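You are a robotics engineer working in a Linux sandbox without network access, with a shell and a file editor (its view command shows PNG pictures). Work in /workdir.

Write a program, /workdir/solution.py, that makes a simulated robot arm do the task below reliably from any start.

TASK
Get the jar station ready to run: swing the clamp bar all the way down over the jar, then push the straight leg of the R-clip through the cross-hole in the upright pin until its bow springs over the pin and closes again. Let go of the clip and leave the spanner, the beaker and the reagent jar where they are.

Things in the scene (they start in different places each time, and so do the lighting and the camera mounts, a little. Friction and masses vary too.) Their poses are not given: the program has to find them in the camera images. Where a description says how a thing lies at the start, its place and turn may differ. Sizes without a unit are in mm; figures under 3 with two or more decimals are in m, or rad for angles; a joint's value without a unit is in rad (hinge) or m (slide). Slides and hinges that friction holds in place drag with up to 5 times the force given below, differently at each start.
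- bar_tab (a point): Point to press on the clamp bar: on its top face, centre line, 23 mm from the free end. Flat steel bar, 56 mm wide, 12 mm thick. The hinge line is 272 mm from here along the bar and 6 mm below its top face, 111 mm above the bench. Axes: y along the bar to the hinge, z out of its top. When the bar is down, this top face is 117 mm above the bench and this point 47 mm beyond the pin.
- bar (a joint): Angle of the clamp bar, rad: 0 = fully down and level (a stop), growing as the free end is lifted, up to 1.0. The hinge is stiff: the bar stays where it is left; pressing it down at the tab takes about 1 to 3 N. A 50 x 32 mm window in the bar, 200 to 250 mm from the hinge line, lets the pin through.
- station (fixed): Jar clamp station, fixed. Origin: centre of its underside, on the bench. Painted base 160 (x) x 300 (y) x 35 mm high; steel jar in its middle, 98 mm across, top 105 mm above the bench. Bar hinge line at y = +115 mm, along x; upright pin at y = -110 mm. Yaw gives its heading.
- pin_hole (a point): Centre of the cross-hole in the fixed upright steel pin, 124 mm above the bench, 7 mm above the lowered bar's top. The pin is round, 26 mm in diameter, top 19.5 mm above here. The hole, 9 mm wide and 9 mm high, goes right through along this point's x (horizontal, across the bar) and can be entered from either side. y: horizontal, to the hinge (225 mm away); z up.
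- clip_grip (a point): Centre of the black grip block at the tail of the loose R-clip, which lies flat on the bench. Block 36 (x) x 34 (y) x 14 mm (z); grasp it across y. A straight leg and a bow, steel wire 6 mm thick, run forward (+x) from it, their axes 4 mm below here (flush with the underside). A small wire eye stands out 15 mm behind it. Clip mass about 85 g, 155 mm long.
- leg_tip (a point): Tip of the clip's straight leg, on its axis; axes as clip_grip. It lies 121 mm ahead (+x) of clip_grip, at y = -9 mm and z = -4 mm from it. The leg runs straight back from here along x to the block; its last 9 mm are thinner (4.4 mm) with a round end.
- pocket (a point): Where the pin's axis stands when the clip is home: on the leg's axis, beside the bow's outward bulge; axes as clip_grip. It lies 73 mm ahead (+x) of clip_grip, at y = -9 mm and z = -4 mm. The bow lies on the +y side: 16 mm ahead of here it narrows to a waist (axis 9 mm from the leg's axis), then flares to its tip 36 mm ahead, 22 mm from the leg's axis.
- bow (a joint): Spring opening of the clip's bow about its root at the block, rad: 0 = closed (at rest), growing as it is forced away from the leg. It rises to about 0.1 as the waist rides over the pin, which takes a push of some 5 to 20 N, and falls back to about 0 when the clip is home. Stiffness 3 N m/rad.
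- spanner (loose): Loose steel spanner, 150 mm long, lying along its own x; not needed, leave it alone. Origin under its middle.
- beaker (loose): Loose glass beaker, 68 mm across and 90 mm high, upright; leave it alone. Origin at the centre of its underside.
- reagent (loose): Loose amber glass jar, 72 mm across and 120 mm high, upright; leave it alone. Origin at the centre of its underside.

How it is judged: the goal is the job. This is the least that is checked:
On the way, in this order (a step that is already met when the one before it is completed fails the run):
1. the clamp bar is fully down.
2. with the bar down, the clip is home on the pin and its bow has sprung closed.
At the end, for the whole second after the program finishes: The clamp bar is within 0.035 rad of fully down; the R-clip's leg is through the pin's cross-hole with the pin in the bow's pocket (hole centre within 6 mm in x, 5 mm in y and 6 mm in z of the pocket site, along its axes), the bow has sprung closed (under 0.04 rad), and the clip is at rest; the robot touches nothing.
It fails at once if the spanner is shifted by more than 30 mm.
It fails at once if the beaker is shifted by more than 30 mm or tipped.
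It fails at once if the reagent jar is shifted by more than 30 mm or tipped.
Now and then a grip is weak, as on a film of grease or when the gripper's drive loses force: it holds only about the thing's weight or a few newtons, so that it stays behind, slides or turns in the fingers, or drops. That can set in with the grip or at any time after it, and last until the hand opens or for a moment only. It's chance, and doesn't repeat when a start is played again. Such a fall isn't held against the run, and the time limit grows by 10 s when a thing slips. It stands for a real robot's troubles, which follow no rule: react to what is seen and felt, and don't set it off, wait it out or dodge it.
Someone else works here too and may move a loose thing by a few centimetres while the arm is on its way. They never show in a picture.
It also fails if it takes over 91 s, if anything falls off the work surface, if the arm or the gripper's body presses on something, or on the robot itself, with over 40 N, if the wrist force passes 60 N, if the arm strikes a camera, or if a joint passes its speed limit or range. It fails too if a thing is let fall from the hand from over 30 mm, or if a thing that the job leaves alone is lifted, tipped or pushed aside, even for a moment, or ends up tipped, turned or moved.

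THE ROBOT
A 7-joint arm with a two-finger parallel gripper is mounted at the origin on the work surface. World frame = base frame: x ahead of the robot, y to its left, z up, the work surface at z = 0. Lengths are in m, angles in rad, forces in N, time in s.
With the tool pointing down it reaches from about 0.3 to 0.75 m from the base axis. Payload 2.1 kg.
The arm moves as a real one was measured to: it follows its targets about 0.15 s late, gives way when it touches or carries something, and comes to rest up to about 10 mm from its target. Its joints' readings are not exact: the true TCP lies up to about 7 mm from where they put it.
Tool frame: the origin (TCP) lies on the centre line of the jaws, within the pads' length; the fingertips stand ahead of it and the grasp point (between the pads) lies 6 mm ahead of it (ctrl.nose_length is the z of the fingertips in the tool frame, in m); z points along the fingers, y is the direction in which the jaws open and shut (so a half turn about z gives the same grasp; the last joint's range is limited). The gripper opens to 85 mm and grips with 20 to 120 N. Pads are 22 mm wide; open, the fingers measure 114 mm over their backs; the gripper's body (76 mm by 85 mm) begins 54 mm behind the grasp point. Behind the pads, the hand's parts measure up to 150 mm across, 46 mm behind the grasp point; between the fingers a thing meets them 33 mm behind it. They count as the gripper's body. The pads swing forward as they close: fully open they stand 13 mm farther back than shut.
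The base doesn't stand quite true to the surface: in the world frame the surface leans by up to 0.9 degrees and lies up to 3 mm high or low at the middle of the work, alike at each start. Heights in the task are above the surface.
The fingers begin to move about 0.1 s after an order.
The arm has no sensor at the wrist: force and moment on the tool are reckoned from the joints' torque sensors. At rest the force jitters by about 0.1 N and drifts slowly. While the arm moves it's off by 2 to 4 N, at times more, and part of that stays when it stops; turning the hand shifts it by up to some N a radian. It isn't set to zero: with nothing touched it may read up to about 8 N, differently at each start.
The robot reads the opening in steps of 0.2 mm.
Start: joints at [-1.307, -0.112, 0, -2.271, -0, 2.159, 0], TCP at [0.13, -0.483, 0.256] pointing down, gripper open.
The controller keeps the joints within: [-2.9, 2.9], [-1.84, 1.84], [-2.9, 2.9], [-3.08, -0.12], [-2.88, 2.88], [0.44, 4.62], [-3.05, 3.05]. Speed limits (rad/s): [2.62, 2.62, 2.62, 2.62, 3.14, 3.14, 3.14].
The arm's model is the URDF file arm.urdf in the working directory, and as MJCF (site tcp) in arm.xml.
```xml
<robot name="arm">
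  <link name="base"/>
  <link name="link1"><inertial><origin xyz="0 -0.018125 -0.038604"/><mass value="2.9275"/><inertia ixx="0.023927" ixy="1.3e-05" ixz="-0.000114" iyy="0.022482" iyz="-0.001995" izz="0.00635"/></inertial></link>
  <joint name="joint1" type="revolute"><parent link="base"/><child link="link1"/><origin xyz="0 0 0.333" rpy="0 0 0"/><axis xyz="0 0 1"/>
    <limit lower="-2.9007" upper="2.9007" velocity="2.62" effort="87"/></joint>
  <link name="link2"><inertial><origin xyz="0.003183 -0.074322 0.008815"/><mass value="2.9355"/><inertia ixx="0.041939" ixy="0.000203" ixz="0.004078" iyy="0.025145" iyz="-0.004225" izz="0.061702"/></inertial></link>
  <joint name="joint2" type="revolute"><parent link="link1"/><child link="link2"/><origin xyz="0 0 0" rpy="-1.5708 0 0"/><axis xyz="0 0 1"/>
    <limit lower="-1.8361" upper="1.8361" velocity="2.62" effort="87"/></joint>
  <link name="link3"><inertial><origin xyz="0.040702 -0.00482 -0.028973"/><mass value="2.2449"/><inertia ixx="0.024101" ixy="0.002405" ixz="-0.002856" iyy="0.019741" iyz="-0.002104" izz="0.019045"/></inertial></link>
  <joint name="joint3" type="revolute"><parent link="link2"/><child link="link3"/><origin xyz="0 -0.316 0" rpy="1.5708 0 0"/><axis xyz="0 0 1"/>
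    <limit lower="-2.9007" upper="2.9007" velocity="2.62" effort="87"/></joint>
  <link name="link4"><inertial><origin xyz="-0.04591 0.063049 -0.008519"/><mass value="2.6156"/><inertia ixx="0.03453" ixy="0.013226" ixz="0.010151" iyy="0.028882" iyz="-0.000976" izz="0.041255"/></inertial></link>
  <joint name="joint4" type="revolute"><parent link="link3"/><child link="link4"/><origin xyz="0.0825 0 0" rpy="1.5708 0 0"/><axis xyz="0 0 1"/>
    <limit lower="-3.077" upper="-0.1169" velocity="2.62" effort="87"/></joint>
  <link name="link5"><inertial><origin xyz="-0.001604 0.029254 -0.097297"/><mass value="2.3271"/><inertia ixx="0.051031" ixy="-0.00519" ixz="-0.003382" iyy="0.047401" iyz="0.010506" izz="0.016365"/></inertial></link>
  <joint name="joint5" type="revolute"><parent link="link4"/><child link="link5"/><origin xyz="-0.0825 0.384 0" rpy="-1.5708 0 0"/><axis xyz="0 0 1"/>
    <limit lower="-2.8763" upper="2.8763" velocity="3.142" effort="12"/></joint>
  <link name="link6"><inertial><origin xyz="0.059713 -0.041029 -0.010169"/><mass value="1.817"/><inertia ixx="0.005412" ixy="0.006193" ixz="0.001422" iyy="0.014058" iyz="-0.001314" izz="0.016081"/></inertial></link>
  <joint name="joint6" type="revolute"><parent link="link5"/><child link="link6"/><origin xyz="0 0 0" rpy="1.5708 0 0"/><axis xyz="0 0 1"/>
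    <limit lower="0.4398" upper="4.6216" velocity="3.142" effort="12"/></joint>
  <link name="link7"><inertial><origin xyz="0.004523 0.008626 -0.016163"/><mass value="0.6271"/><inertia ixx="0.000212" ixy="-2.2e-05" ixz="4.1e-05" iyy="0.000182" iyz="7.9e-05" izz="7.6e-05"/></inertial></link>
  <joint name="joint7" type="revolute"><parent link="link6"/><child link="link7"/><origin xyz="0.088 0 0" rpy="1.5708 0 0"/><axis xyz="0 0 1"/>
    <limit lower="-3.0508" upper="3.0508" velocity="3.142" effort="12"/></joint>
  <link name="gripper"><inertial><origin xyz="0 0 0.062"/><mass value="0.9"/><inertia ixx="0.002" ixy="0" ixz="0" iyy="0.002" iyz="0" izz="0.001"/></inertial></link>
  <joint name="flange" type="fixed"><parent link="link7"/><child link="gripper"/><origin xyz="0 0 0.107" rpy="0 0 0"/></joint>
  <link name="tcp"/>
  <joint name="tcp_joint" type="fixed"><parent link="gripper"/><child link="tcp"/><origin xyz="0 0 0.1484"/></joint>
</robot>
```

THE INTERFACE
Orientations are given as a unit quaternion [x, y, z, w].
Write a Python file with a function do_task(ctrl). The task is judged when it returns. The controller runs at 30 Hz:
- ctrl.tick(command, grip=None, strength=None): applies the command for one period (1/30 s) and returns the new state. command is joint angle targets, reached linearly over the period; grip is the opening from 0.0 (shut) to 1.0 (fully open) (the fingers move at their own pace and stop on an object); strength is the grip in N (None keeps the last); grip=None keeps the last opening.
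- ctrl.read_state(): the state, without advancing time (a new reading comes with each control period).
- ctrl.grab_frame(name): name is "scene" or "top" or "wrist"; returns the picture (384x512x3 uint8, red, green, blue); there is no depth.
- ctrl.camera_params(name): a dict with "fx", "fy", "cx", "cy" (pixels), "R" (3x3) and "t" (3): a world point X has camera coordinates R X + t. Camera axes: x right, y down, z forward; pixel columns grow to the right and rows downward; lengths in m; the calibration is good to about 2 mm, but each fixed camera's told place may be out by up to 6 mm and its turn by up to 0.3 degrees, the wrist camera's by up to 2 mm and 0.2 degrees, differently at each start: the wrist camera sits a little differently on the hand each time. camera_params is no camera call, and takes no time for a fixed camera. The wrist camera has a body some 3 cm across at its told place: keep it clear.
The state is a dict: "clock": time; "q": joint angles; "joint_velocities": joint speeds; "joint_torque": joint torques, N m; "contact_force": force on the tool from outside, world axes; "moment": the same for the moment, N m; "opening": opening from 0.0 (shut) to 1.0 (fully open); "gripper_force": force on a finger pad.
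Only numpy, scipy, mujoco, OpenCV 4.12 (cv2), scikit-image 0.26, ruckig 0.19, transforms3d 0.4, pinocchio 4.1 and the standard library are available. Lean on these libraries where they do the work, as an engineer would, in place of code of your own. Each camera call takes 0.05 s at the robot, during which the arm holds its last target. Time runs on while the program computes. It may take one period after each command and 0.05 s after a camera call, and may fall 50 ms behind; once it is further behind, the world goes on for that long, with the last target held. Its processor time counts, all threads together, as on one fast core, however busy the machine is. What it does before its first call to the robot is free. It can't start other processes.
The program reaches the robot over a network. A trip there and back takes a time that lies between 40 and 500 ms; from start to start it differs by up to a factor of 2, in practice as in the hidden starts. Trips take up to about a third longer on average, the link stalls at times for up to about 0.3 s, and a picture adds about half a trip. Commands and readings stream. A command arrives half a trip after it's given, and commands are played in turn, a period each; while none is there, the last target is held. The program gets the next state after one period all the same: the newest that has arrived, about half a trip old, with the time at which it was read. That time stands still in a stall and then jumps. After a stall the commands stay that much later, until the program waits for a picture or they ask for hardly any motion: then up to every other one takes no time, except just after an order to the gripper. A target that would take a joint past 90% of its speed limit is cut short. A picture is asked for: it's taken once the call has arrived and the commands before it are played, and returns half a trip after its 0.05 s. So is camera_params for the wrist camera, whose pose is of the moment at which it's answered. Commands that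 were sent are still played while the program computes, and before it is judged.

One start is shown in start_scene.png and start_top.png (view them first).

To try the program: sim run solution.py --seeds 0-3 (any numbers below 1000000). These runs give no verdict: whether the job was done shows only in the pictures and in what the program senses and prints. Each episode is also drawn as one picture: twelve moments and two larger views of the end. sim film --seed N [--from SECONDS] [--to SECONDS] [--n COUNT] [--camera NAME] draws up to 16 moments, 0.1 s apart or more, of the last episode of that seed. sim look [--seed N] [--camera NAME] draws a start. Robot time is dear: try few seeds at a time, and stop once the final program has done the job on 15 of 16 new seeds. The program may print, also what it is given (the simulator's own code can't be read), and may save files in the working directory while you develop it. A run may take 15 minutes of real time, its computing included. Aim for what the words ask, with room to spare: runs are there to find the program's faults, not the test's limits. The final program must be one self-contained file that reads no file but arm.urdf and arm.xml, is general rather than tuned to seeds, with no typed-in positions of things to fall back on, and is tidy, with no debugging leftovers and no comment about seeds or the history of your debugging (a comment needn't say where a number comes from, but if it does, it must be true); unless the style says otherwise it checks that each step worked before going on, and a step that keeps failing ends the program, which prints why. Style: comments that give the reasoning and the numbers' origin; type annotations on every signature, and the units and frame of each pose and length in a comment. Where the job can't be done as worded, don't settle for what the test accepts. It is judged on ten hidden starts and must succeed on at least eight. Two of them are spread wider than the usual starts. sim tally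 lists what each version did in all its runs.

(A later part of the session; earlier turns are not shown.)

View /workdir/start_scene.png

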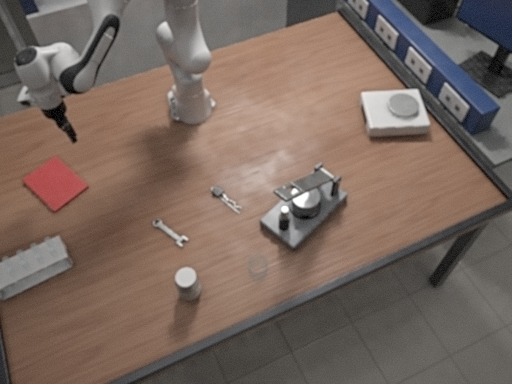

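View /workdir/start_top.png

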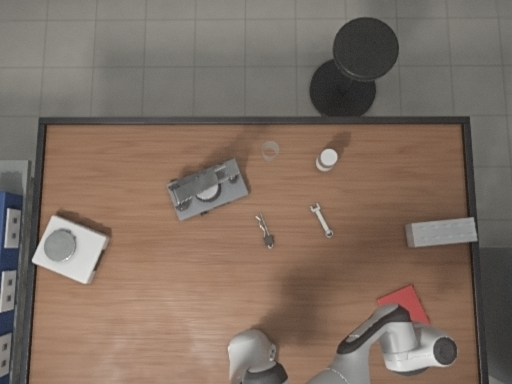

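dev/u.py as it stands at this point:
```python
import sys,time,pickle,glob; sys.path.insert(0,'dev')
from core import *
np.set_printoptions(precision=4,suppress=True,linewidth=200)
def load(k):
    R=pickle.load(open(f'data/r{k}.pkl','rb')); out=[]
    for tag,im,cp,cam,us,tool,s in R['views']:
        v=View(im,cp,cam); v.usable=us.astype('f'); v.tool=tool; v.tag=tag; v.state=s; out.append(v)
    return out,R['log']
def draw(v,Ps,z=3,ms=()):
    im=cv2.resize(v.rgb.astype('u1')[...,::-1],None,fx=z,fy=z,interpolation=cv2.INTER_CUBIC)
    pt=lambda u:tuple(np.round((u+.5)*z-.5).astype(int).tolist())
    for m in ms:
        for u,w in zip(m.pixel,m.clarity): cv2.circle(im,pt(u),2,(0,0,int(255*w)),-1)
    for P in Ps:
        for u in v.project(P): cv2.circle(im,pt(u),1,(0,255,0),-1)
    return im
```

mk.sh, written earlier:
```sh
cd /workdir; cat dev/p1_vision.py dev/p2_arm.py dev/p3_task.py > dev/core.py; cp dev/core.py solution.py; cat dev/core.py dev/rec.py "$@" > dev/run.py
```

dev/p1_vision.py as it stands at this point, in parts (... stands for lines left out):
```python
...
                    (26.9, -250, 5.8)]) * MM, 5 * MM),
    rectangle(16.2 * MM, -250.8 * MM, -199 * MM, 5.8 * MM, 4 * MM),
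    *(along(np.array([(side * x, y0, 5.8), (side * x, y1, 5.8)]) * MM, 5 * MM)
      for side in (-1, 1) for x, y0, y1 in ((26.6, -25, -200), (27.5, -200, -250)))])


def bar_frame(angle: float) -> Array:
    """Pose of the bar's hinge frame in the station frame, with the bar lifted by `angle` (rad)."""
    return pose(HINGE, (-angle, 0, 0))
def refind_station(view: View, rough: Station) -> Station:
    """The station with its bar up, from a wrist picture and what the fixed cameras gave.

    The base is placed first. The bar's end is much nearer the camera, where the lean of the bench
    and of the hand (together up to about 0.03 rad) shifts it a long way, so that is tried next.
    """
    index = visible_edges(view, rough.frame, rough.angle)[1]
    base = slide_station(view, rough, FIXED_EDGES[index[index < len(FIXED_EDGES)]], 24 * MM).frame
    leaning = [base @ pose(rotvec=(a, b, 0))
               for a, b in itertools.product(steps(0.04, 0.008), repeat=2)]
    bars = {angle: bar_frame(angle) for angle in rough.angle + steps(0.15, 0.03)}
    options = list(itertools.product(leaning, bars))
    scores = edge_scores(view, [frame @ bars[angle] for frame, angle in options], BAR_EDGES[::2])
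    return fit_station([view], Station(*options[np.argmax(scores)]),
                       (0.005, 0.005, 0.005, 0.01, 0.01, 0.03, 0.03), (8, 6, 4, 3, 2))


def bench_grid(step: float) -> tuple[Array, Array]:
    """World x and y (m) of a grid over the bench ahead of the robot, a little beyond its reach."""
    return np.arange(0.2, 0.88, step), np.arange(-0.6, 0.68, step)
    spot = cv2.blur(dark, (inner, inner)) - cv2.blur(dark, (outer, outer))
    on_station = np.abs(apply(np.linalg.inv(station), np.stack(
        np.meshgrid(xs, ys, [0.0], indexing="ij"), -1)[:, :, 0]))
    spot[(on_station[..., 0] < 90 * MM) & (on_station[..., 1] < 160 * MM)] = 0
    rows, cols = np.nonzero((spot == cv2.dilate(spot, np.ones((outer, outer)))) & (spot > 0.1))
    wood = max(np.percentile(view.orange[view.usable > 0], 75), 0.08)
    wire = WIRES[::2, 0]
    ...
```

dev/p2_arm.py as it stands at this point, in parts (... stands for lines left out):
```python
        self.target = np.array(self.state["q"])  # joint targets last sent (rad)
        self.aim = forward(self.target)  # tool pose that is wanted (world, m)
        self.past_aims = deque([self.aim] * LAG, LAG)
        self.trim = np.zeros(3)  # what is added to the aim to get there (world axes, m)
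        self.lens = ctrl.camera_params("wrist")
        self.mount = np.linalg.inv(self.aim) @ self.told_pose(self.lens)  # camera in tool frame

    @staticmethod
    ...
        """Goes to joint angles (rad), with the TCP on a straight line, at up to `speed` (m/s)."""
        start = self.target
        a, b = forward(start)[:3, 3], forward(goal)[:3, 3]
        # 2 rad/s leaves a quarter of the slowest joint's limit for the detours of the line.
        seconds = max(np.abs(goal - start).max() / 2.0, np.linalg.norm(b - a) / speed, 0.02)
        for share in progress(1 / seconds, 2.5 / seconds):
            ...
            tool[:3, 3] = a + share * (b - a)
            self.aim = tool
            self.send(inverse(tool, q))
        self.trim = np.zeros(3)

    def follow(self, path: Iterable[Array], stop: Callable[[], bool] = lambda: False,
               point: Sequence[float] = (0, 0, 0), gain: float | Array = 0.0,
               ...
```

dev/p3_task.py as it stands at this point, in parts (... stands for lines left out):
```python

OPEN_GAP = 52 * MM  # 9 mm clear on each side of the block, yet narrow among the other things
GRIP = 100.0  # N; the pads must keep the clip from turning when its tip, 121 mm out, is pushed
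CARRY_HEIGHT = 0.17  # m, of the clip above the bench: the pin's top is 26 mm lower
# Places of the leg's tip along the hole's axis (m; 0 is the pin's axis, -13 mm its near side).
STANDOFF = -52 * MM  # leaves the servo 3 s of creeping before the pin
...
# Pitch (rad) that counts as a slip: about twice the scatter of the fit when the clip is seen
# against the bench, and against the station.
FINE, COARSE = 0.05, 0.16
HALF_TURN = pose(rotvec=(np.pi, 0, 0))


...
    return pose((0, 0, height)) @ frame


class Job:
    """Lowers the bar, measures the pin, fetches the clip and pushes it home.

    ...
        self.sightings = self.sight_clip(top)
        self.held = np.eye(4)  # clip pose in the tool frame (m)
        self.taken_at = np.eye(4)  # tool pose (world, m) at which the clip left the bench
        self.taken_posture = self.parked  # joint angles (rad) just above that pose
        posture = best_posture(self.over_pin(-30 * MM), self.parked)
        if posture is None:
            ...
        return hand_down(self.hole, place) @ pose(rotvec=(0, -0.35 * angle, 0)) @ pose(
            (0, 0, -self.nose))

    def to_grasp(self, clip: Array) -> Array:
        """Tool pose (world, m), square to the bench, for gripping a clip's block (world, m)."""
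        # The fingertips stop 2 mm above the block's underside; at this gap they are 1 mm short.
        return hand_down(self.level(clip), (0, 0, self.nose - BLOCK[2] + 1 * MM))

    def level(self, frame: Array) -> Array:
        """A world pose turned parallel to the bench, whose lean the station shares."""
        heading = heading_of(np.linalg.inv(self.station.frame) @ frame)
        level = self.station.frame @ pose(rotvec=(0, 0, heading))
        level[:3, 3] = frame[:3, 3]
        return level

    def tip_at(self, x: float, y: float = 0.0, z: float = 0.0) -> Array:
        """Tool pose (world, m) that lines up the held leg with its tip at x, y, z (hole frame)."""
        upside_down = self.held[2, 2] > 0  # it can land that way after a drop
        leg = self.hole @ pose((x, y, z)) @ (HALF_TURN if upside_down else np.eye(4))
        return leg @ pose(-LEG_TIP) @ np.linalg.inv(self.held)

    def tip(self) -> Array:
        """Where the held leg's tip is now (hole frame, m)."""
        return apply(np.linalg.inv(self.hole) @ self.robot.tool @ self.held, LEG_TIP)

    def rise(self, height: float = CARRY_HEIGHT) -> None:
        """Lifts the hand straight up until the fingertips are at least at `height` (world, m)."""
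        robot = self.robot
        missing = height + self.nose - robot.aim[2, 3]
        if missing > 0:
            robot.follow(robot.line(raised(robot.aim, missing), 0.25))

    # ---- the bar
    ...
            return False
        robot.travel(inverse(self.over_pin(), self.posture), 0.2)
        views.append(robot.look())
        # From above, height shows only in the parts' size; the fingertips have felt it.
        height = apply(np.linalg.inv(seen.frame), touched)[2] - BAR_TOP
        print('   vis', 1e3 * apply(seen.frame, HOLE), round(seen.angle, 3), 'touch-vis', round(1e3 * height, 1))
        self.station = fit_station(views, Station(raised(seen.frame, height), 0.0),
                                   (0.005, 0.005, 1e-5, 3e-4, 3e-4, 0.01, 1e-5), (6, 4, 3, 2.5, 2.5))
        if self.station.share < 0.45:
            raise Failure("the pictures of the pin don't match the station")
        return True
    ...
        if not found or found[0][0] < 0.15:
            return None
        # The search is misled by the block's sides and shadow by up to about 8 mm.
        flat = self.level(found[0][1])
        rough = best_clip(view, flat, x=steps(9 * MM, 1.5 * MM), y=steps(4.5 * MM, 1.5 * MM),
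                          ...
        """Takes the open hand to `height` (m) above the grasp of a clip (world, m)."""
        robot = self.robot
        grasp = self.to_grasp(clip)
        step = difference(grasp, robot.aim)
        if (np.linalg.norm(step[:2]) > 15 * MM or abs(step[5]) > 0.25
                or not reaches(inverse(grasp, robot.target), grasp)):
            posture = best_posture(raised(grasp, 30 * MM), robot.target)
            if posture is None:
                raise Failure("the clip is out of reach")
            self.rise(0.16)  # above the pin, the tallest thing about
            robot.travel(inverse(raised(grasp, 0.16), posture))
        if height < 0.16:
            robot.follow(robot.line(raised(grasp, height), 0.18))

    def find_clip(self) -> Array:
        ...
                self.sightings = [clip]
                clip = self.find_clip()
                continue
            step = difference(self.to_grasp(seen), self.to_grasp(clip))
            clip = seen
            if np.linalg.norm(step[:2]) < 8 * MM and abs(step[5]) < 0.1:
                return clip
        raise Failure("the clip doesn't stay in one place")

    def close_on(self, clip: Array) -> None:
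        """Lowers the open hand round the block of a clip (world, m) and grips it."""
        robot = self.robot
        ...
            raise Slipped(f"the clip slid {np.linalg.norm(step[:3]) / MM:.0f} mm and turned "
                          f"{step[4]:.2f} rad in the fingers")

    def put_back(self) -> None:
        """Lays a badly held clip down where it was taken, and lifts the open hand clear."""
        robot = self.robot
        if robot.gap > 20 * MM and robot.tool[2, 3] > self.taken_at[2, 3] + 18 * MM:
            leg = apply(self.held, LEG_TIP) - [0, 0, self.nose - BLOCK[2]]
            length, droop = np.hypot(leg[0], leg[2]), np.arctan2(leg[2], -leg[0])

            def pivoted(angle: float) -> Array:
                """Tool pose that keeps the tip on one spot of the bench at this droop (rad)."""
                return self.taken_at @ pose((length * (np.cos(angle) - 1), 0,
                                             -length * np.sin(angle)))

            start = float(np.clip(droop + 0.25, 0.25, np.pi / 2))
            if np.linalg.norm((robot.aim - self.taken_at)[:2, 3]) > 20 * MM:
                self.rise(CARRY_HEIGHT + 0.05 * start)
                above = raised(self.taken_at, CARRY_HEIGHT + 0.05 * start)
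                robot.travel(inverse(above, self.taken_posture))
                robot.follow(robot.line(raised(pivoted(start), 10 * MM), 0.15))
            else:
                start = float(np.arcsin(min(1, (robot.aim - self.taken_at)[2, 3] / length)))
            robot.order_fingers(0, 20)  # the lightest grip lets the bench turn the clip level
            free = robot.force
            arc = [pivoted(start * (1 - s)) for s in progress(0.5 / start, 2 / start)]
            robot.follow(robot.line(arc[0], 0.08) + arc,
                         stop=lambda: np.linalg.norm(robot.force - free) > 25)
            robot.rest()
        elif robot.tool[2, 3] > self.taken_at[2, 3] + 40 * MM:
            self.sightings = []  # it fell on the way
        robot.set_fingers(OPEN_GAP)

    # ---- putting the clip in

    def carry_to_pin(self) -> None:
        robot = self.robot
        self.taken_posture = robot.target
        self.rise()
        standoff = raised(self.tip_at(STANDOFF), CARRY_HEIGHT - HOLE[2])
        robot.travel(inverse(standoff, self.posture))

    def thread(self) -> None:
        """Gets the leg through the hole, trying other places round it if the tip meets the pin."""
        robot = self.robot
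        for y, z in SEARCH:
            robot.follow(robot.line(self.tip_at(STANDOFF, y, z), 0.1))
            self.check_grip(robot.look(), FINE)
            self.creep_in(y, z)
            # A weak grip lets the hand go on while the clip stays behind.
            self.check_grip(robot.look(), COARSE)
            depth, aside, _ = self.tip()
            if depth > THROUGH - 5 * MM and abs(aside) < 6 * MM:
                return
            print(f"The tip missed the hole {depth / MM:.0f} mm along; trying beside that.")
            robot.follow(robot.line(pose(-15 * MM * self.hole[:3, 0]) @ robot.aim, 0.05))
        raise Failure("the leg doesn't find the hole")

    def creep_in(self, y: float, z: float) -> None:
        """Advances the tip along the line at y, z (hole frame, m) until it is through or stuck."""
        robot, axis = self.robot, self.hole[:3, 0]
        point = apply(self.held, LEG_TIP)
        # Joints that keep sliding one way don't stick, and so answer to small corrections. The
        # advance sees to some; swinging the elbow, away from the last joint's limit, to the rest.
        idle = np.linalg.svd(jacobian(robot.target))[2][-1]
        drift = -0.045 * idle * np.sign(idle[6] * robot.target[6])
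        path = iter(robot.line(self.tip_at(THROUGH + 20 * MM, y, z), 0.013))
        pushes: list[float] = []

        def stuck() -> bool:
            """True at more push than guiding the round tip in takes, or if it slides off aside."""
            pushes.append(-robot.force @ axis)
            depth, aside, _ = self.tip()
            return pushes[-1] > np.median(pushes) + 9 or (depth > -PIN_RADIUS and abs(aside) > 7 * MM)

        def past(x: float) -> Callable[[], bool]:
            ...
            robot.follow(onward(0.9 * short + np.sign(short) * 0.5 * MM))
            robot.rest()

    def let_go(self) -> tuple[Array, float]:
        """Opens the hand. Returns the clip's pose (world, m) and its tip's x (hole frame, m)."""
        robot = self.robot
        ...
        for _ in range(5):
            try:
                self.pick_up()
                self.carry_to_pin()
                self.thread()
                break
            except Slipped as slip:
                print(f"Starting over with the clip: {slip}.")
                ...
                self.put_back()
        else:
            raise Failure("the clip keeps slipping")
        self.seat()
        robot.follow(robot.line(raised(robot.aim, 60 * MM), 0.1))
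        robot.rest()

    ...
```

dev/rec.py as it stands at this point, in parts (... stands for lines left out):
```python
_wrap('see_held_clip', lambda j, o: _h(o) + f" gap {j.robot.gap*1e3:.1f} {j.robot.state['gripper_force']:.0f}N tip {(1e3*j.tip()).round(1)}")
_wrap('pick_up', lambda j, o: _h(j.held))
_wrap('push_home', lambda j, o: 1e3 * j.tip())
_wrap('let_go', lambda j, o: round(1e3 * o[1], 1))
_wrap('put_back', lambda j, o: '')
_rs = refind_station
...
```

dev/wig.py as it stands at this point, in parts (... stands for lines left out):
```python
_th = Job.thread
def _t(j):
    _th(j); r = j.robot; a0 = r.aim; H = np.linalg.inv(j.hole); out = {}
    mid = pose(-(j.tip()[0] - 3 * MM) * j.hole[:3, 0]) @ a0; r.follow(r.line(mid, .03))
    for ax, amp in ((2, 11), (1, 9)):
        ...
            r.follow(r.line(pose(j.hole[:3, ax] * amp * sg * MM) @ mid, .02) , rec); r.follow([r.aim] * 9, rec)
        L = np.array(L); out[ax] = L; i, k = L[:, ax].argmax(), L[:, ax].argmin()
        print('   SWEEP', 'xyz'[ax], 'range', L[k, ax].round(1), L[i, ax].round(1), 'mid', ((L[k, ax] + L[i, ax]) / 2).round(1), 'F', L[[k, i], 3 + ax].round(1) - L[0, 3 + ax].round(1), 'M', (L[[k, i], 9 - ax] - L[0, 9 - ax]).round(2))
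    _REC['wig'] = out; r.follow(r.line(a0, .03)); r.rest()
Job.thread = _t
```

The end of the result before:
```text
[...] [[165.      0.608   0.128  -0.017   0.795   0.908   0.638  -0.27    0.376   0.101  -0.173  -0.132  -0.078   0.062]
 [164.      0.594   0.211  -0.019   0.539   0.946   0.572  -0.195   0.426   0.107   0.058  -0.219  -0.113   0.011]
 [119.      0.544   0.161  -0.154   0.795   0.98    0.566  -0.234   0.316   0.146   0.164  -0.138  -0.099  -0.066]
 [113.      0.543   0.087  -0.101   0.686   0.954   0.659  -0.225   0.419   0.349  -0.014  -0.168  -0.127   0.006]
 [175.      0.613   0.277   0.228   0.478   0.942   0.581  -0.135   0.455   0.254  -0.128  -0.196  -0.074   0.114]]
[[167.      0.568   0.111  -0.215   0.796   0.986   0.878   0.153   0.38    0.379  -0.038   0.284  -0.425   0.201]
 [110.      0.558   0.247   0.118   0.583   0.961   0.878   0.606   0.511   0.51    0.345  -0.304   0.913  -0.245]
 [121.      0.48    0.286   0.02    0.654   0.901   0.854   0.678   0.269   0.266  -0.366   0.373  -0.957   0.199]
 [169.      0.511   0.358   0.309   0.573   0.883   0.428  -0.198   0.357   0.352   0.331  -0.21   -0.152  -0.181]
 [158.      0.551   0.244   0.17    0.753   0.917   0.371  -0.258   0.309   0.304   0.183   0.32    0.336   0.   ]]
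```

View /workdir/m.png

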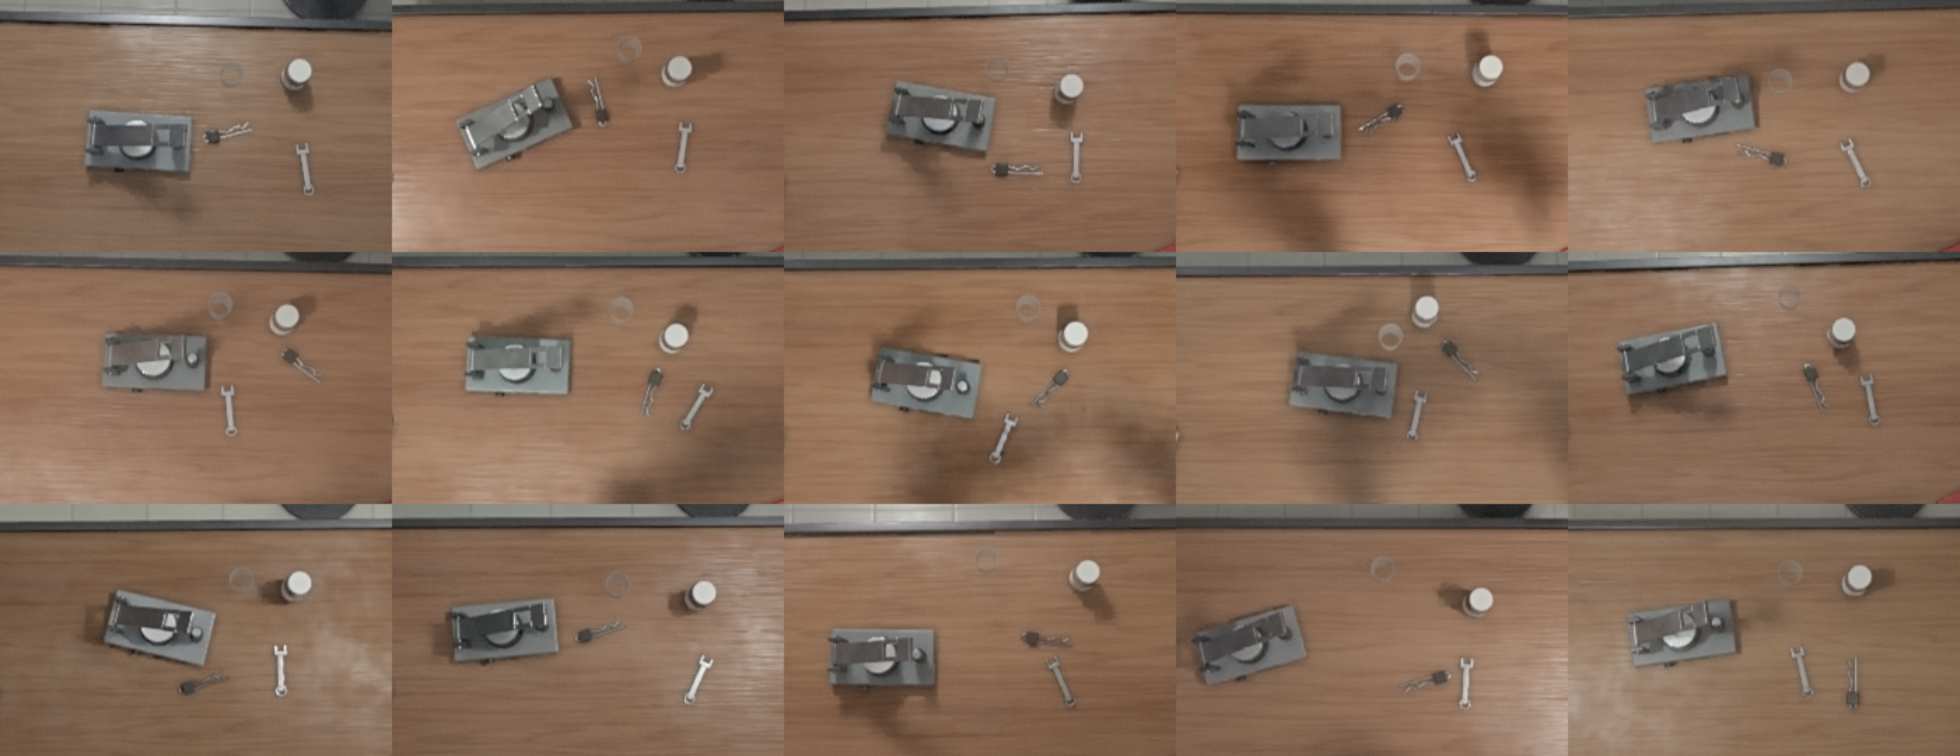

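```bash
cd /workdir; python - <<'E'
def cut(a,b,new):
    global s
    i=s.index(a); j=s.index(b,i); s=s[:i]+new+s[j:]
def rep(a,b):
    global s
    assert a in s,a; s=s.replace(a,b)
s=open('dev/p1_vision.py').read()
cut("    The base is placed first.","def bench_grid",'''    The base is placed first. The bar's end is much nearer the camera, where the lean of the bench
    and of the hand (together up to about 0.03 rad) shifts it a long way, so that is tried next.
    A lean along the bar can't be told from a change of the bar's angle, and is kept small.
    """
    index = visible_edges(view, rough.frame, rough.angle)[1]
    base = slide_station(view, rough, FIXED_EDGES[index[index < len(FIXED_EDGES)]], 24 * MM).frame
    options = [Station(base @ pose((0, y, 0), (0, lean, 0)), rough.angle + angle)
               for y in steps(6 * MM, 2 * MM) for lean in steps(0.04, 0.005)
               for angle in steps(0.15, 0.03)]
    scores = edge_scores(view, [s.frame @ bar_frame(s.angle) for s in options], BAR_EDGES[::2])
    return fit_station([view], options[np.argmax(scores)],
                       (0.005, 0.005, 0.005, 0.001, 0.01, 0.03, 0.03), (8, 6, 4, 3, 2))


''')
rep("    spot[(on_station[..., 0] < 90 * MM) & (on_station[..., 1] < 160 * MM)] = 0\n","    spot[(on_station[..., 0] < 85 * MM) & (on_station[..., 1] < 155 * MM)] = 0\n    spot[np.hypot(xs[:, None], ys) > 0.8] = 0  # out of reach\n")
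rep("def bar_frame",'''# Points on top of the station with its bar down (station frame, m), for keeping the hand clear.
STATION_TOPS = np.concatenate([
    rectangle(80 * MM, -150 * MM, 150 * MM, 35 * MM, 5 * MM),
    rectangle(28 * MM, -180 * MM, HINGE[1], BAR_TOP, 4 * MM),
    circle(0, 105 * MM, 49 * MM, 48),
    circle(HOLE[1], PIN_TOP, PIN_RADIUS, 16)])[:, 0]


def bar_frame''')
s=s.replace("for side in (-1, 1) for x, y0, y1 in ((26.6, -25, -200), (27.5, -200, -250)))])\n\n\n#","for side in (-1, 1) for x, y0, y1 in ((26.6, -25, -200), (27.5, -200, -250)))])\n#")
open('dev/p1_vision.py','w').write(s)

s=open('dev/p2_arm.py').read()
cut("        # 2 rad/s leaves","        self.trim = np.zeros(3)\n\n    def follow",'''
        def posture(share: float) -> Array:
            q = start + share * (goal - start)
            tool = forward(q)
            tool[:3, 3] = a + share * (b - a)
            return inverse(tool, q)

        # The busiest joint at the busiest twelfth of the way sets the pace: 1.9 rad/s of 2.62.
        busiest = 12 * np.abs(np.diff([posture(s) for s in np.linspace(0, 1, 13)], axis=0)).max()
        seconds = max(busiest / 1.9, np.linalg.norm(b - a) / speed, 0.02)
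        for share in progress(1 / seconds, 2.5 / seconds):
            q = posture(share)
            self.aim = forward(q)
            self.send(q)
''')
open('dev/p2_arm.py','w').write(s)

s=open('dev/p3_task.py').read()
cut("    def to_grasp","    def tip_at",'''    def to_grasp(self, clip: Array) -> Array:
        """Tool pose (world, m) for gripping the block of a clip (world, m).

        The hand stands upright, or leans along the clip as little as will clear the station.
        """
        def leaning(angle: float) -> Array:
            # The pads' lowest corner stops 2 mm above the block's underside. At this gap the
            # fingertips are about 1 mm short of their place when shut.
            tips = -BLOCK[2] + 1 * MM + PAD_HALF_WIDTH * abs(np.sin(angle))
            return hand_down(level(clip), (0, 0, tips)) @ pose(rotvec=(0, angle, 0)) @ pose(
                (0, 0, -self.nose))

        # 12 mm covers what the arm strays; of the poses that have it, the first is the best.
        return max((leaning(a) for a in (0, 0.12, -0.12, 0.24, -0.24, 0.36, -0.36, 0.48, -0.48)),
                   key=lambda tool: min(self.clearance(tool), 12 * MM))

    def clearance(self, tool: Array) -> float:
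        """Least room (m) between the station and the hand coming along its axis to `tool`."""
        points = apply(np.linalg.inv(tool) @ self.station.frame, STATION_TOPS)[:, None]
        beside = (np.abs(points[..., :2] - HAND_PARTS[:, :2]) - HAND_PARTS[:, 2:4]).max(axis=2)
        ahead = HAND_PARTS[:, 4] - (self.nose - points[..., 2])
        return float(np.maximum(beside, ahead).min())

''')
s=s.replace("self.level(","level(")
rep("class Job:",'''def backed(tool: Array, distance: float) -> Array:
    """A tool pose moved back along the fingers by `distance` (m)."""
    return tool @ pose((0, 0, -distance))


def level(frame: Array) -> Array:
    """A world pose with its place and heading kept and its z straight up."""
    return pose(frame[:3, 3], (0, 0, heading_of(frame)))


class Job:''')
rep("HALF_TURN =",'''# The hand as boxes (tool frame, m): middle in x and y, half sizes in x and y, and how far behind
# the fingertips each begins. From the task, except the linkage's size, which is judged by eye.
HAND_PARTS = np.array([(0, 0, 11, 41, 0),  # fingers, at OPEN_GAP
                       (0, 0, 20, 72, 40),  # linkage
                       (0, 0, 38, 43, 73),  # body
                       (-66, 16, 16, 16, 126)]) * MM  # camera
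HALF_TURN =''')
rep('''        """Lifts the hand straight up until the fingertips are at least at `height` (world, m)."""
        robot = self.robot
        missing = height + self.nose - robot.aim[2, 3]
        if missing > 0:
            robot.follow(robot.line(raised(robot.aim, missing), 0.25))''','''        """Backs the hand out until the fingertips are at least at `height` (world, m)."""
        robot = self.robot
        missing = (height + self.nose - robot.aim[2, 3]) / -robot.aim[2, 2]
        if missing > 0:
            robot.follow(robot.line(backed(robot.aim, missing), 0.25))''')
rep("best_posture(raised(grasp, 30 * MM)","best_posture(backed(grasp, 30 * MM)")
rep("inverse(raised(grasp, 0.16), posture)","inverse(backed(grasp, 0.16 / -grasp[2, 2]), posture)")
rep("robot.line(raised(grasp, height), 0.18)","robot.line(backed(grasp, height), 0.18)")
rep("        step = difference(grasp, robot.aim)\n","        step = difference(np.linalg.inv(grasp) @ robot.aim, np.eye(4))\n")
rep("abs(step[5]) > 0.25\n","np.linalg.norm(step[3:]) > 0.2\n")
rep("step = difference(self.to_grasp(seen), self.to_grasp(clip))","step = difference(level(seen), level(clip))")
cut("        # From above, height shows","        if self.station.share < 0.45",'''        # From above, height shows only in the parts' size, to about 1 mm. The fingertips have felt
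        # it about as well, but their error doesn't cancel with the camera's. Split the difference.
        felt = apply(np.linalg.inv(seen.frame), touched)[2] - BAR_TOP
        print('   vis', 1e3 * apply(seen.frame, HOLE), round(seen.angle, 3), 'touch-vis', round(1e3 * felt, 1))
        self.station = fit_station(views, Station(raised(seen.frame, 0.4 * felt), 0.0),
                                   (0.005, 0.005, 1e-5, 3e-4, 3e-4, 0.01, 1e-5), (6, 4, 3, 2.5, 2.5))
''')
cut("    def close_on","    def put_back",'''    def centre_on(self, tool: Array) -> None:
        """Goes to a tool pose (world, m) and stays until the fingertips are within 1.5 mm of it."""
        robot, tips = self.robot, np.array([0, 0, self.nose])
        robot.follow(robot.line(tool, 0.04), point=tips, gain=1.5)
        robot.follow([tool] * 75, lambda: bool(np.linalg.norm(
            (apply(robot.tool, tips) - apply(tool, tips))[:2]) < 1.5 * MM), tips, 2.2)

    def close_on(self, clip: Array) -> None:
        """Lowers the open hand round the block of a clip (world, m) and grips it."""
        robot = self.robot
        grasp, free = self.to_grasp(clip), robot.force
        # Off centre, one pad would push the clip askew, and friction would keep it so.
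        self.centre_on(backed(grasp, 18 * MM))
        if not robot.follow(robot.line(grasp, 0.02) + [grasp] * LAG,
                            lambda: (robot.force - free)[2] > 12, (0, 0, self.nose), 1.8):
            robot.rest()
            if robot.tool[2, 3] - grasp[2, 3] > 6 * MM:  # not the bench, but the block's top
                raise Slipped("a finger landed on something")
        robot.set_fingers(0, GRIP)
        if abs(robot.gap - 2 * BLOCK[1]) > 6 * MM:
            raise Slipped(f"the fingers closed to {robot.gap / MM:.0f} mm, not on the block")
        self.held = np.linalg.inv(robot.tool) @ clip

    def pick_up(self) -> None:
        robot = self.robot
        robot.order_fingers(OPEN_GAP)
        clip = self.reach_clip()
        self.sightings, self.taken_at = [clip], self.to_grasp(clip)
        self.taken_posture = robot.target
        self.close_on(clip)
        # A short lift shows whether the grip holds while a fall would do no harm.
        robot.follow(robot.line(backed(self.taken_at, 28 * MM), 0.1))
        view = robot.look()
        # Closing centres the block and may turn it a little. Its pitch and height in the fingers
        # stay as they were on the bench, which is surer than a picture, unless the grip gives.
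        guess = best_clip(view, robot.tool @ self.held, x=steps(4 * MM, 2 * MM),
                          y=steps(7.5 * MM, 1.5 * MM), yaw=steps(0.12, 0.015))
        clip, share = fit_clip(view, guess, (0.005, 0.003, 0.003, 0.002, 0.0005, 0.02))
        seen = np.linalg.inv(robot.tool) @ clip
        # With the pitch held fixed, a droop shows as a drop of half that of the tip.
        if share < 0.65 or abs(seen[2, 3] - self.held[2, 3]) > 2.5 * MM:
            self.held = self.see_held_clip(view)
            raise Slipped("the clip didn't come up with the hand as it lay")
        self.held = seen
        self.check_grip(view, FINE)
        if robot.state["gripper_force"] < GRIP / 2:
            raise Slipped("the grip has lost its force")

    def see_held_clip(self, view: View) -> Array:
        """Clip pose in the tool frame (m), wherever it has slid, turned or drooped in the pads."""
        tool, spread = self.robot.tool, (0.003, 0.001, 0.0002, 0.002, 0.2, 0.01)
        clip, share = fit_clip(view, best_clip(view, tool @ self.held, y=steps(3 * MM, 1.5 * MM),
                                               yaw=steps(0.09, 0.015)), spread)
        down = -np.sign(self.held[2, 2])  # the sign of a droop in the clip's own axes
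        if share < 0.85:
            # A slipping block also squares itself between the pads.
            square = self.held @ pose(rotvec=(0, 0, np.arcsin(self.held[1, 0]) * -down))
            guess = best_clip(view, tool @ square, x=np.arange(-26, 11, 2) * MM,
                              z=-down * np.array([0, 6 * MM]),
                              pitch=down * np.r_[steps(0.3, 0.06), np.arange(0.4, 1.7, 0.1)])
            other, fits = fit_clip(view, guess, spread)
            if fits > share + 0.05:
                clip, share = other, fits
        if share < 0.45:  # held but not seen: it hangs straight down, behind the fingers
            return self.held @ pose(rotvec=(0, down * np.pi / 2, 0))
        return np.linalg.inv(tool) @ clip

    def check_grip(self, view: View, pitch_limit: float) -> None:
        """Raises Slipped if the clip has slid or pitched (rad) in the grip. Updates `held`."""
        seen = self.see_held_clip(view)
        change = np.linalg.inv(self.held) @ seen
        slide, (_, pitch, yaw) = np.linalg.norm(change[:3, 3]), turn_of(change)
        if self.robot.gap < 2 * BLOCK[1] - 7 * MM:
            self.held = seen
            raise Slipped("the block has left the fingers")
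        if slide > 3.5 * MM or abs(pitch) > pitch_limit:
            self.held = seen
            raise Slipped(f"the clip slid {slide / MM:.0f} mm and turned {pitch:.2f} rad")
        if abs(yaw) > 0.012:  # a block gripped askew may snap square, which only changes the aim
            self.held = self.held @ pose((0, change[1, 3], 0), (0, 0, yaw))

''')
cut("    def put_back","    # ---- putting",'''    def put_back(self) -> None:
        """Lays a badly held clip down where it was taken, and opens the hand."""
        robot = self.robot
        away = np.linalg.inv(self.taken_at) @ robot.aim
        carried = np.linalg.norm(away[:3, 3]) > 40 * MM
        if robot.gap < 3 * MM:
            if carried:
                self.sightings = []  # it fell somewhere on the way
        elif not carried:
            robot.order_fingers(0, LIGHT_GRIP)
            robot.follow(robot.line(self.taken_at, 0.06))
            robot.rest()
        else:
            self.lay_down()
        robot.set_fingers(OPEN_GAP)

    def lay_down(self) -> None:
        """Sets a drooping clip on its tip and lowers the block in an arc about that tip."""
        robot = self.robot
        leg = apply(self.taken_at @ self.held, LEG_TIP) - apply(self.taken_at @ self.held, 0 * LEG_TIP)
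        ahead = -level(self.taken_at)[:3, 0]
        length, droop = np.linalg.norm(leg), np.arctan2(-leg[2], leg @ ahead)

        def pivoted(angle: float) -> Array:
            """Tool pose (world, m) that keeps the tip on one spot at this droop (rad)."""
            return pose(length * ((1 - np.cos(angle)) * ahead + [0, 0, np.sin(angle)])) @ self.taken_at

        start = float(np.clip(droop + 0.25, 0.25, np.pi / 2))  # 0.25 rad for the doubt in the droop
        height = CARRY_HEIGHT + 0.6 * length * np.sin(start)
        self.rise(height)
        above = pivoted(start)
        above[2, 3] = height + self.nose
        robot.travel(inverse(above, self.taken_posture))
        free = robot.force
        robot.follow(robot.line(raised(pivoted(start), 10 * MM), 0.15))
        robot.order_fingers(0, LIGHT_GRIP)
        arc = [pivoted(start * (1 - s)) for s in progress(0.6 / start, 2 / start)]
        robot.follow(robot.line(arc[0], 0.05) + arc,
                     lambda: bool(np.linalg.norm(robot.force - free) > 25))
        robot.rest()

''')
rep("CARRY_HEIGHT = 0.17","LIGHT_GRIP = 20.0  # N, the least there is: it lets the bench turn a drooping clip level again\nCARRY_HEIGHT = 0.17")
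cut("    def carry_to_pin","    def creep_in",'''    def carry_to_pin(self) -> None:
        robot = self.robot
        posture = self.posture
        if abs(self.held[2, 0]) > 0.08:  # gripped at a lean, so the arm must stand differently
            posture = best_posture(self.tip_at(THROUGH), self.posture)
        if posture is None or not reaches(inverse(self.tip_at(STANDOFF), posture),
                                          self.tip_at(STANDOFF)):
            raise Slipped("the pin is out of reach with the clip held this way")
        self.rise()
        robot.travel(inverse(raised(self.tip_at(STANDOFF), CARRY_HEIGHT - HOLE[2]), posture))

    def thread(self) -> bool:
        """Gets the leg through the hole, trying other places round it if the tip meets the pin.

        Returns whether the grip is still good then.
        """
        robot = self.robot
        for y, z in SEARCH:
            robot.follow(robot.line(self.tip_at(STANDOFF, y, z), 0.1))
            self.check_grip(robot.look(), FINE)
            self.creep_in(y, z)
            # A weak grip lets the hand go on while the clip stays behind.
            view, expected = robot.look(), robot.tool @ self.held
            try:
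                self.check_grip(view, COARSE)
            except Slipped:
                clip = self.see_threaded_clip(view, expected)
                if clip is None or self.depth_of(clip) < THROUGH - 8 * MM:
                    raise
                self.held = np.linalg.inv(robot.tool) @ clip
                return False
            depth, aside, _ = self.tip()
            if depth > THROUGH - 5 * MM and abs(aside) < 6 * MM:
                return True
            print(f"The tip missed the hole {depth / MM:.0f} mm along; trying beside that.")
            robot.follow(robot.line(pose(-15 * MM * self.hole[:3, 0]) @ robot.aim, 0.05))
        raise Failure("the leg doesn't find the hole")

''')
cut("    def let_go","    def run",'''    def see_threaded_clip(self, view: View, expected: Array) -> Array | None:
        """Pose (world, m) of the clip, at `expected` or short of it, if its leg is in the hole."""
        def hole_in(clip: Array) -> Array:
            return apply(np.linalg.inv(clip), self.hole[:3, 3])

        # The leg can only slide in the hole and tilt about it by its play, 3 mm in 26.
        guess = best_clip(view, expected, hole_in(expected), x=np.arange(-34, 9, 1.5) * MM,
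                          pitch=steps(0.15, 0.05), yaw=steps(0.09, 0.03))
        clip, share = fit_clip(view, guess, (0.003, 0.002, 0.0005, 0.05, 0.04, 0.03),
                               hole_in(guess), 1.0)
        return clip if share > 0.5 and abs(hole_in(clip)[1] - LEG_TIP[1]) < 5 * MM else None

    def depth_of(self, clip: Array) -> float:
        """How far the tip of a threaded clip (world, m) is past the pin's axis (m)."""
        return float((LEG_TIP - apply(np.linalg.inv(clip), self.hole[:3, 3]))[0])

    def let_go(self) -> Array:
        """Opens the hand and returns the pose (world, m) in which the clip hangs on the pin."""
        robot = self.robot
        expected = robot.tool @ self.held
        robot.set_fingers(OPEN_GAP)
        clip = self.see_threaded_clip(robot.look(), expected)
        if clip is None:
            # From higher up more of the clip shows.
            robot.follow(robot.line(raised(robot.aim, 30 * MM), 0.1))
            clip = self.see_threaded_clip(robot.look(), expected)
        if clip is None:
            raise Slipped("the picture doesn't show the clip on the pin")
        return clip

    def seat(self, gripped: bool) -> None:
        """Pushes the threaded clip home and lets go, gripping anew if it slid in the fingers."""
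        robot = self.robot
        for _ in range(4):
            if gripped:
                self.push_home()
            clip = self.let_go()
            short = HOME - self.depth_of(clip)
            # In the pocket the pin has room from 3 mm short of this aim to 5 mm beyond it.
            if -4 * MM < short < 4.5 * MM:
                return
            print(f"The clip is {short / MM:.0f} mm from home; gripping it again.")
            grasp = self.to_grasp(clip)
            self.centre_on(raised(grasp, 16 * MM))
            robot.follow(robot.line(grasp, 0.02) + [grasp] * LAG, point=(0, 0, self.nose), gain=1.8)
            robot.set_fingers(0, GRIP)
            self.held = np.linalg.inv(robot.tool) @ clip
            gripped = abs(robot.gap - 2 * BLOCK[1]) < 6 * MM
            if gripped:
                robot.follow(robot.line(self.tip_at(HOME - short), 0.02))
        raise Failure("the clip doesn't go home")

''')
rep('''                self.thread()
                break''','''                self.seat(self.thread())
                break''')
rep("        self.seat()\n","")
rep("        self.taken_posture = self.parked  # joint angles (rad) just above that pose","        self.taken_posture = self.parked  # joint angles (rad) just above that pose")
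open('dev/p3_task.py','w').write(s)
s=open('dev/rec.py').read()
rep("_wrap('let_go', lambda j, o: round(1e3 * o[1], 1))","_wrap('see_threaded_clip', lambda j, o: None if o is None else (round(1e3 * j.depth_of(o), 1), (1e3 * apply(np.linalg.inv(o), j.hole[:3, 3])).round(1), turn_of(np.linalg.inv(j.hole) @ o)))")
open('dev/rec.py','w').write(s)
E
sed -i 's/    _th(j); r = j.robot/    _th(j); r = j.robot/; s/r.follow(r.line(a0, .03)); r.rest()/r.follow(r.line(a0, .03)); r.rest(); return True/' dev/wig.py
cat > dev/slip.py <<'E'
# dev only: emulates a weak grip by easing the fingers to a bare touch
_PLAN = {}
_tick = _C.tick
_arm = {'n': None, 'gap': 0, 'dur': 0}
def _t2(s, q, **k):
    if _arm['n'] is not None:
        _arm['n'] -= 1
        if _arm['n'] == 0: k = dict(grip=_arm['gap'] / 85); print('   >>> WEAK', _arm)
        elif _arm['n'] == -_arm['dur']: k = dict(grip=0.); _arm['n'] = None
        elif _arm['n'] < 0 and k.get('grip') is not None and k['grip'] > .5: _arm['n'] = None
        elif _arm['n'] < 0: k = {}
    return _tick(s, q, **k)
_C.tick = _t2
def _hook(name):
    f = getattr(Job, name)
    def g(self, *a):
        k = int(abs(self.robot.ctrl.camera_params('top')['t'][0]) * 1e7); p = _PLAN.get(k)
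        if p and p[0] == name: _arm.update(n=p[1], gap=p[2], dur=p[3]); del _PLAN[k]
        return f(self, *a)
    setattr(Job, name, g)
for _n in ('carry_to_pin', 'creep_in', 'push_home'): _hook(_n)
E
sh dev/mk.sh; python - <<'E'
import sys; sys.path.insert(0,'/workdir/dev')
from u import *
h=np.linalg.inv(pose((0,0,.02),(0,np.pi,0)))@pose(rotvec=(0,0,.06))
for H in (h,h@HALF_TURN):
    down=-np.sign(H[2,2]); print(H[:3,0],(H@pose(rotvec=(0,0,np.arcsin(H[1,0])*-down)))[:3,0],(H@pose(rotvec=(0,down*.5,0)))[:3,0])
E
sim run dev/run.py --seeds 108,142
```

```text
[-0.9982  0.06    0.    ] [-1.  0.  0.] [-0.876   0.0526  0.4794]
[-0.9982  0.06    0.    ] [-1.  0.  0.] [-0.876   0.0526  0.4794]
seed 108: ran (62.36 s, 0.8 s of it while the program computed)
  peaks (forces smoothed over 0.04 s; joint_speed as a share of its limit): {'wrist_N': 23.12, 'joint_speed': 0.72}; upsets: ['clip was moved 27 mm at 6.4 s']
  printed:
      0.0 __init__ (array([0.549, 0.161]), -0.04, np.float64(0.53), 0.85, array([ 1.3, -0.2, -1.2, -2.5, -0.3,  2.4, -2.7]))
      refind [0.562 0.156 0.005] [-0.001 -0.022 -0.07 ] 0.56 0.86
     10.0 press_bar [541.651  -5.215 122.2  ]
       vis [550.874  48.381 127.537] -0.001 touch-vis 1.8
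     13.7 survey_pin (True, array([550.375,  49.518, 128.235]), array([-0.001, -0.022, -0.067]), 0.75)
      [0.95] 16.6 see_lying_clip (array([560.008, -74.887,   8.373]), array([-0.   ,  0.   , -1.329]))
      [0.92] 19.0 see_lying_clip (array([561.11 , -73.587,   9.774]), array([-0.   ,  0.   , -1.319]))
     22.6 close_on [ 1.3 -4.3 20.8] [   9. -122.   -6.] tip [-119.2  -14.1   10.1]
      [0.93]  [0.94] 24.0 see_held_clip [ 1.8 -0.9 21.5] [  10. -146.  -19.] tip [-118.3  -12.3    8. ] gap 31.2 100N tip [  56.1 -240.3 -104.3]
     24.0 pick_up [ 1.9 -0.7 21.5] [  10. -122.  -27.] tip [-118.4  -13.    10.9]
      [0.83]  [0.95] 28.5 see_held_clip [ 2.  -0.9 21.5] [  10. -190.  -11.] tip [-117.5  -11.3    2.7] gap 31.2 100N tip [-59.3  -2.7   0.4]
    Starting over with the clip: the clip slid 0 mm and turned -0.07 rad.
     35.6 put_back 
      [0.91] 36.2 see_lying_clip (array([553.534, -74.203,   9.623]), array([-0.   , -0.   , -1.368]))
      [0.95] 37.9 see_lying_clip (array([553.961, -74.594,  10.252]), array([ 0.   , -0.   , -1.367]))
     42.2 close_on [ 1.1 -2.7 20.3] [  14. -118.  -16.] tip [-119.4  -13.6   10.1]
      [0.89]  [0.89] 43.7 see_held_clip [ 1.2 -0.5 21.2] [  14. -134.  -16.] tip [-119.1  -11.6    9.2] gap 31.2 100N tip [  45.7 -243.2 -103.5]
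     43.7 pick_up [ 1.2 -0.5 21.2] [  14. -118.  -19.] tip [-119.3  -11.9   11. ]
      [0.86] 48.2 see_held_clip [ 1.2 -0.9 21.2] [  13. -167.   -7.] tip [-118.7  -10.8    5.2] gap 31.2 100N tip [-59.4  -2.7   0.3]
      [0.73]  [0.71] 54.8 see_held_clip [ 1.5 -1.  21.3] [  12. -211.    9.] tip [-117.8   -9.    -0.1] gap 31.2 100N tip [16.4  1.  -2.3]
     58.3 push_home [47.14   2.682 -1.381]
      [0.73] 59.5 see_threaded_clip (45.7, array([ 75.3, -10.6,  -2.3]), array([ 0.057, -0.131, -0.012]))
    The bar is down and the clip is home.
    rec 41078
seed 142: ran (56.2 s, 0.57 s of it while the program computed)
  peaks (forces smoothed over 0.04 s; joint_speed as a share of its limit): {'wrist_N': 15.9, 'joint_speed': 0.95}
  printed:
      0.0 __init__ (array([0.572, 0.211]), 0.4, np.float64(0.75), 0.73, array([ 1.4,  0.4, -1.3, -2.3,  0.5,  2.3,  2.5]))
      refind [0.581 0.197 0.004] [ 0.001 -0.005  0.381] 0.77 0.91
     17.2 press_bar [632.116  46.419 123.824]
       vis [622.236  97.031 124.298] 0.009 touch-vis 6.5
     25.5 survey_pin (True, array([622.028,  97.47 , 126.912]), array([ 0.   , -0.004,  0.384]), 0.82)
      [1.00] 28.9 see_lying_clip (array([599.616, -50.568,   9.024]), array([ 0.   , -0.   ,  0.193]))
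      [0.91] 32.3 see_lying_clip (array([599.442, -51.629,  11.225]), array([ 0.   , -0.   ,  0.199]))
     36.0 close_on [ 2.4  0.7 19. ] [  4. -23.   9.] tip [-118.7   -7.2   20.3]
      [0.93]  [0.93] 37.4 see_held_clip [ 0.8 -1.3 19.6] [  4. -34.  24.] tip [-120.4   -7.4   19.5] gap 31.2 100N tip [  52.7 -167.1  -97.4]
     37.4 pick_up [ 0.7 -1.4 19.6] [  4. -23.  23.] tip [-120.5   -7.6   20.8]
      [0.80]  [0.61] 41.4 see_held_clip [ 0.9 -1.7 19.6] [  5. -65.  35.] tip [-120.3   -6.4   15.7] gap 31.2 100N tip [-59.7   2.3  -2.4]
      [0.77]  [0.65] 47.8 see_held_clip [ 1.  -1.  19.6] [  4. -76.  21.] tip [-120.1   -7.4   14.5] gap 31.2 100N tip [15.1 -0.8 -0.3]
     52.3 push_home [48.289 -1.249 -0.135]
      [0.83] 53.4 see_threaded_clip (47.8, array([73.2, -9.7, -4.1]), array([-0.058, -0.137,  0.026]))
    The bar is down and the clip is home.
    rec 230515
seed 108 drawn, picture: /workdir/pics/film_31_108.png
seed 142 drawn, picture: /workdir/pics/film_31_142.png
2 run
```

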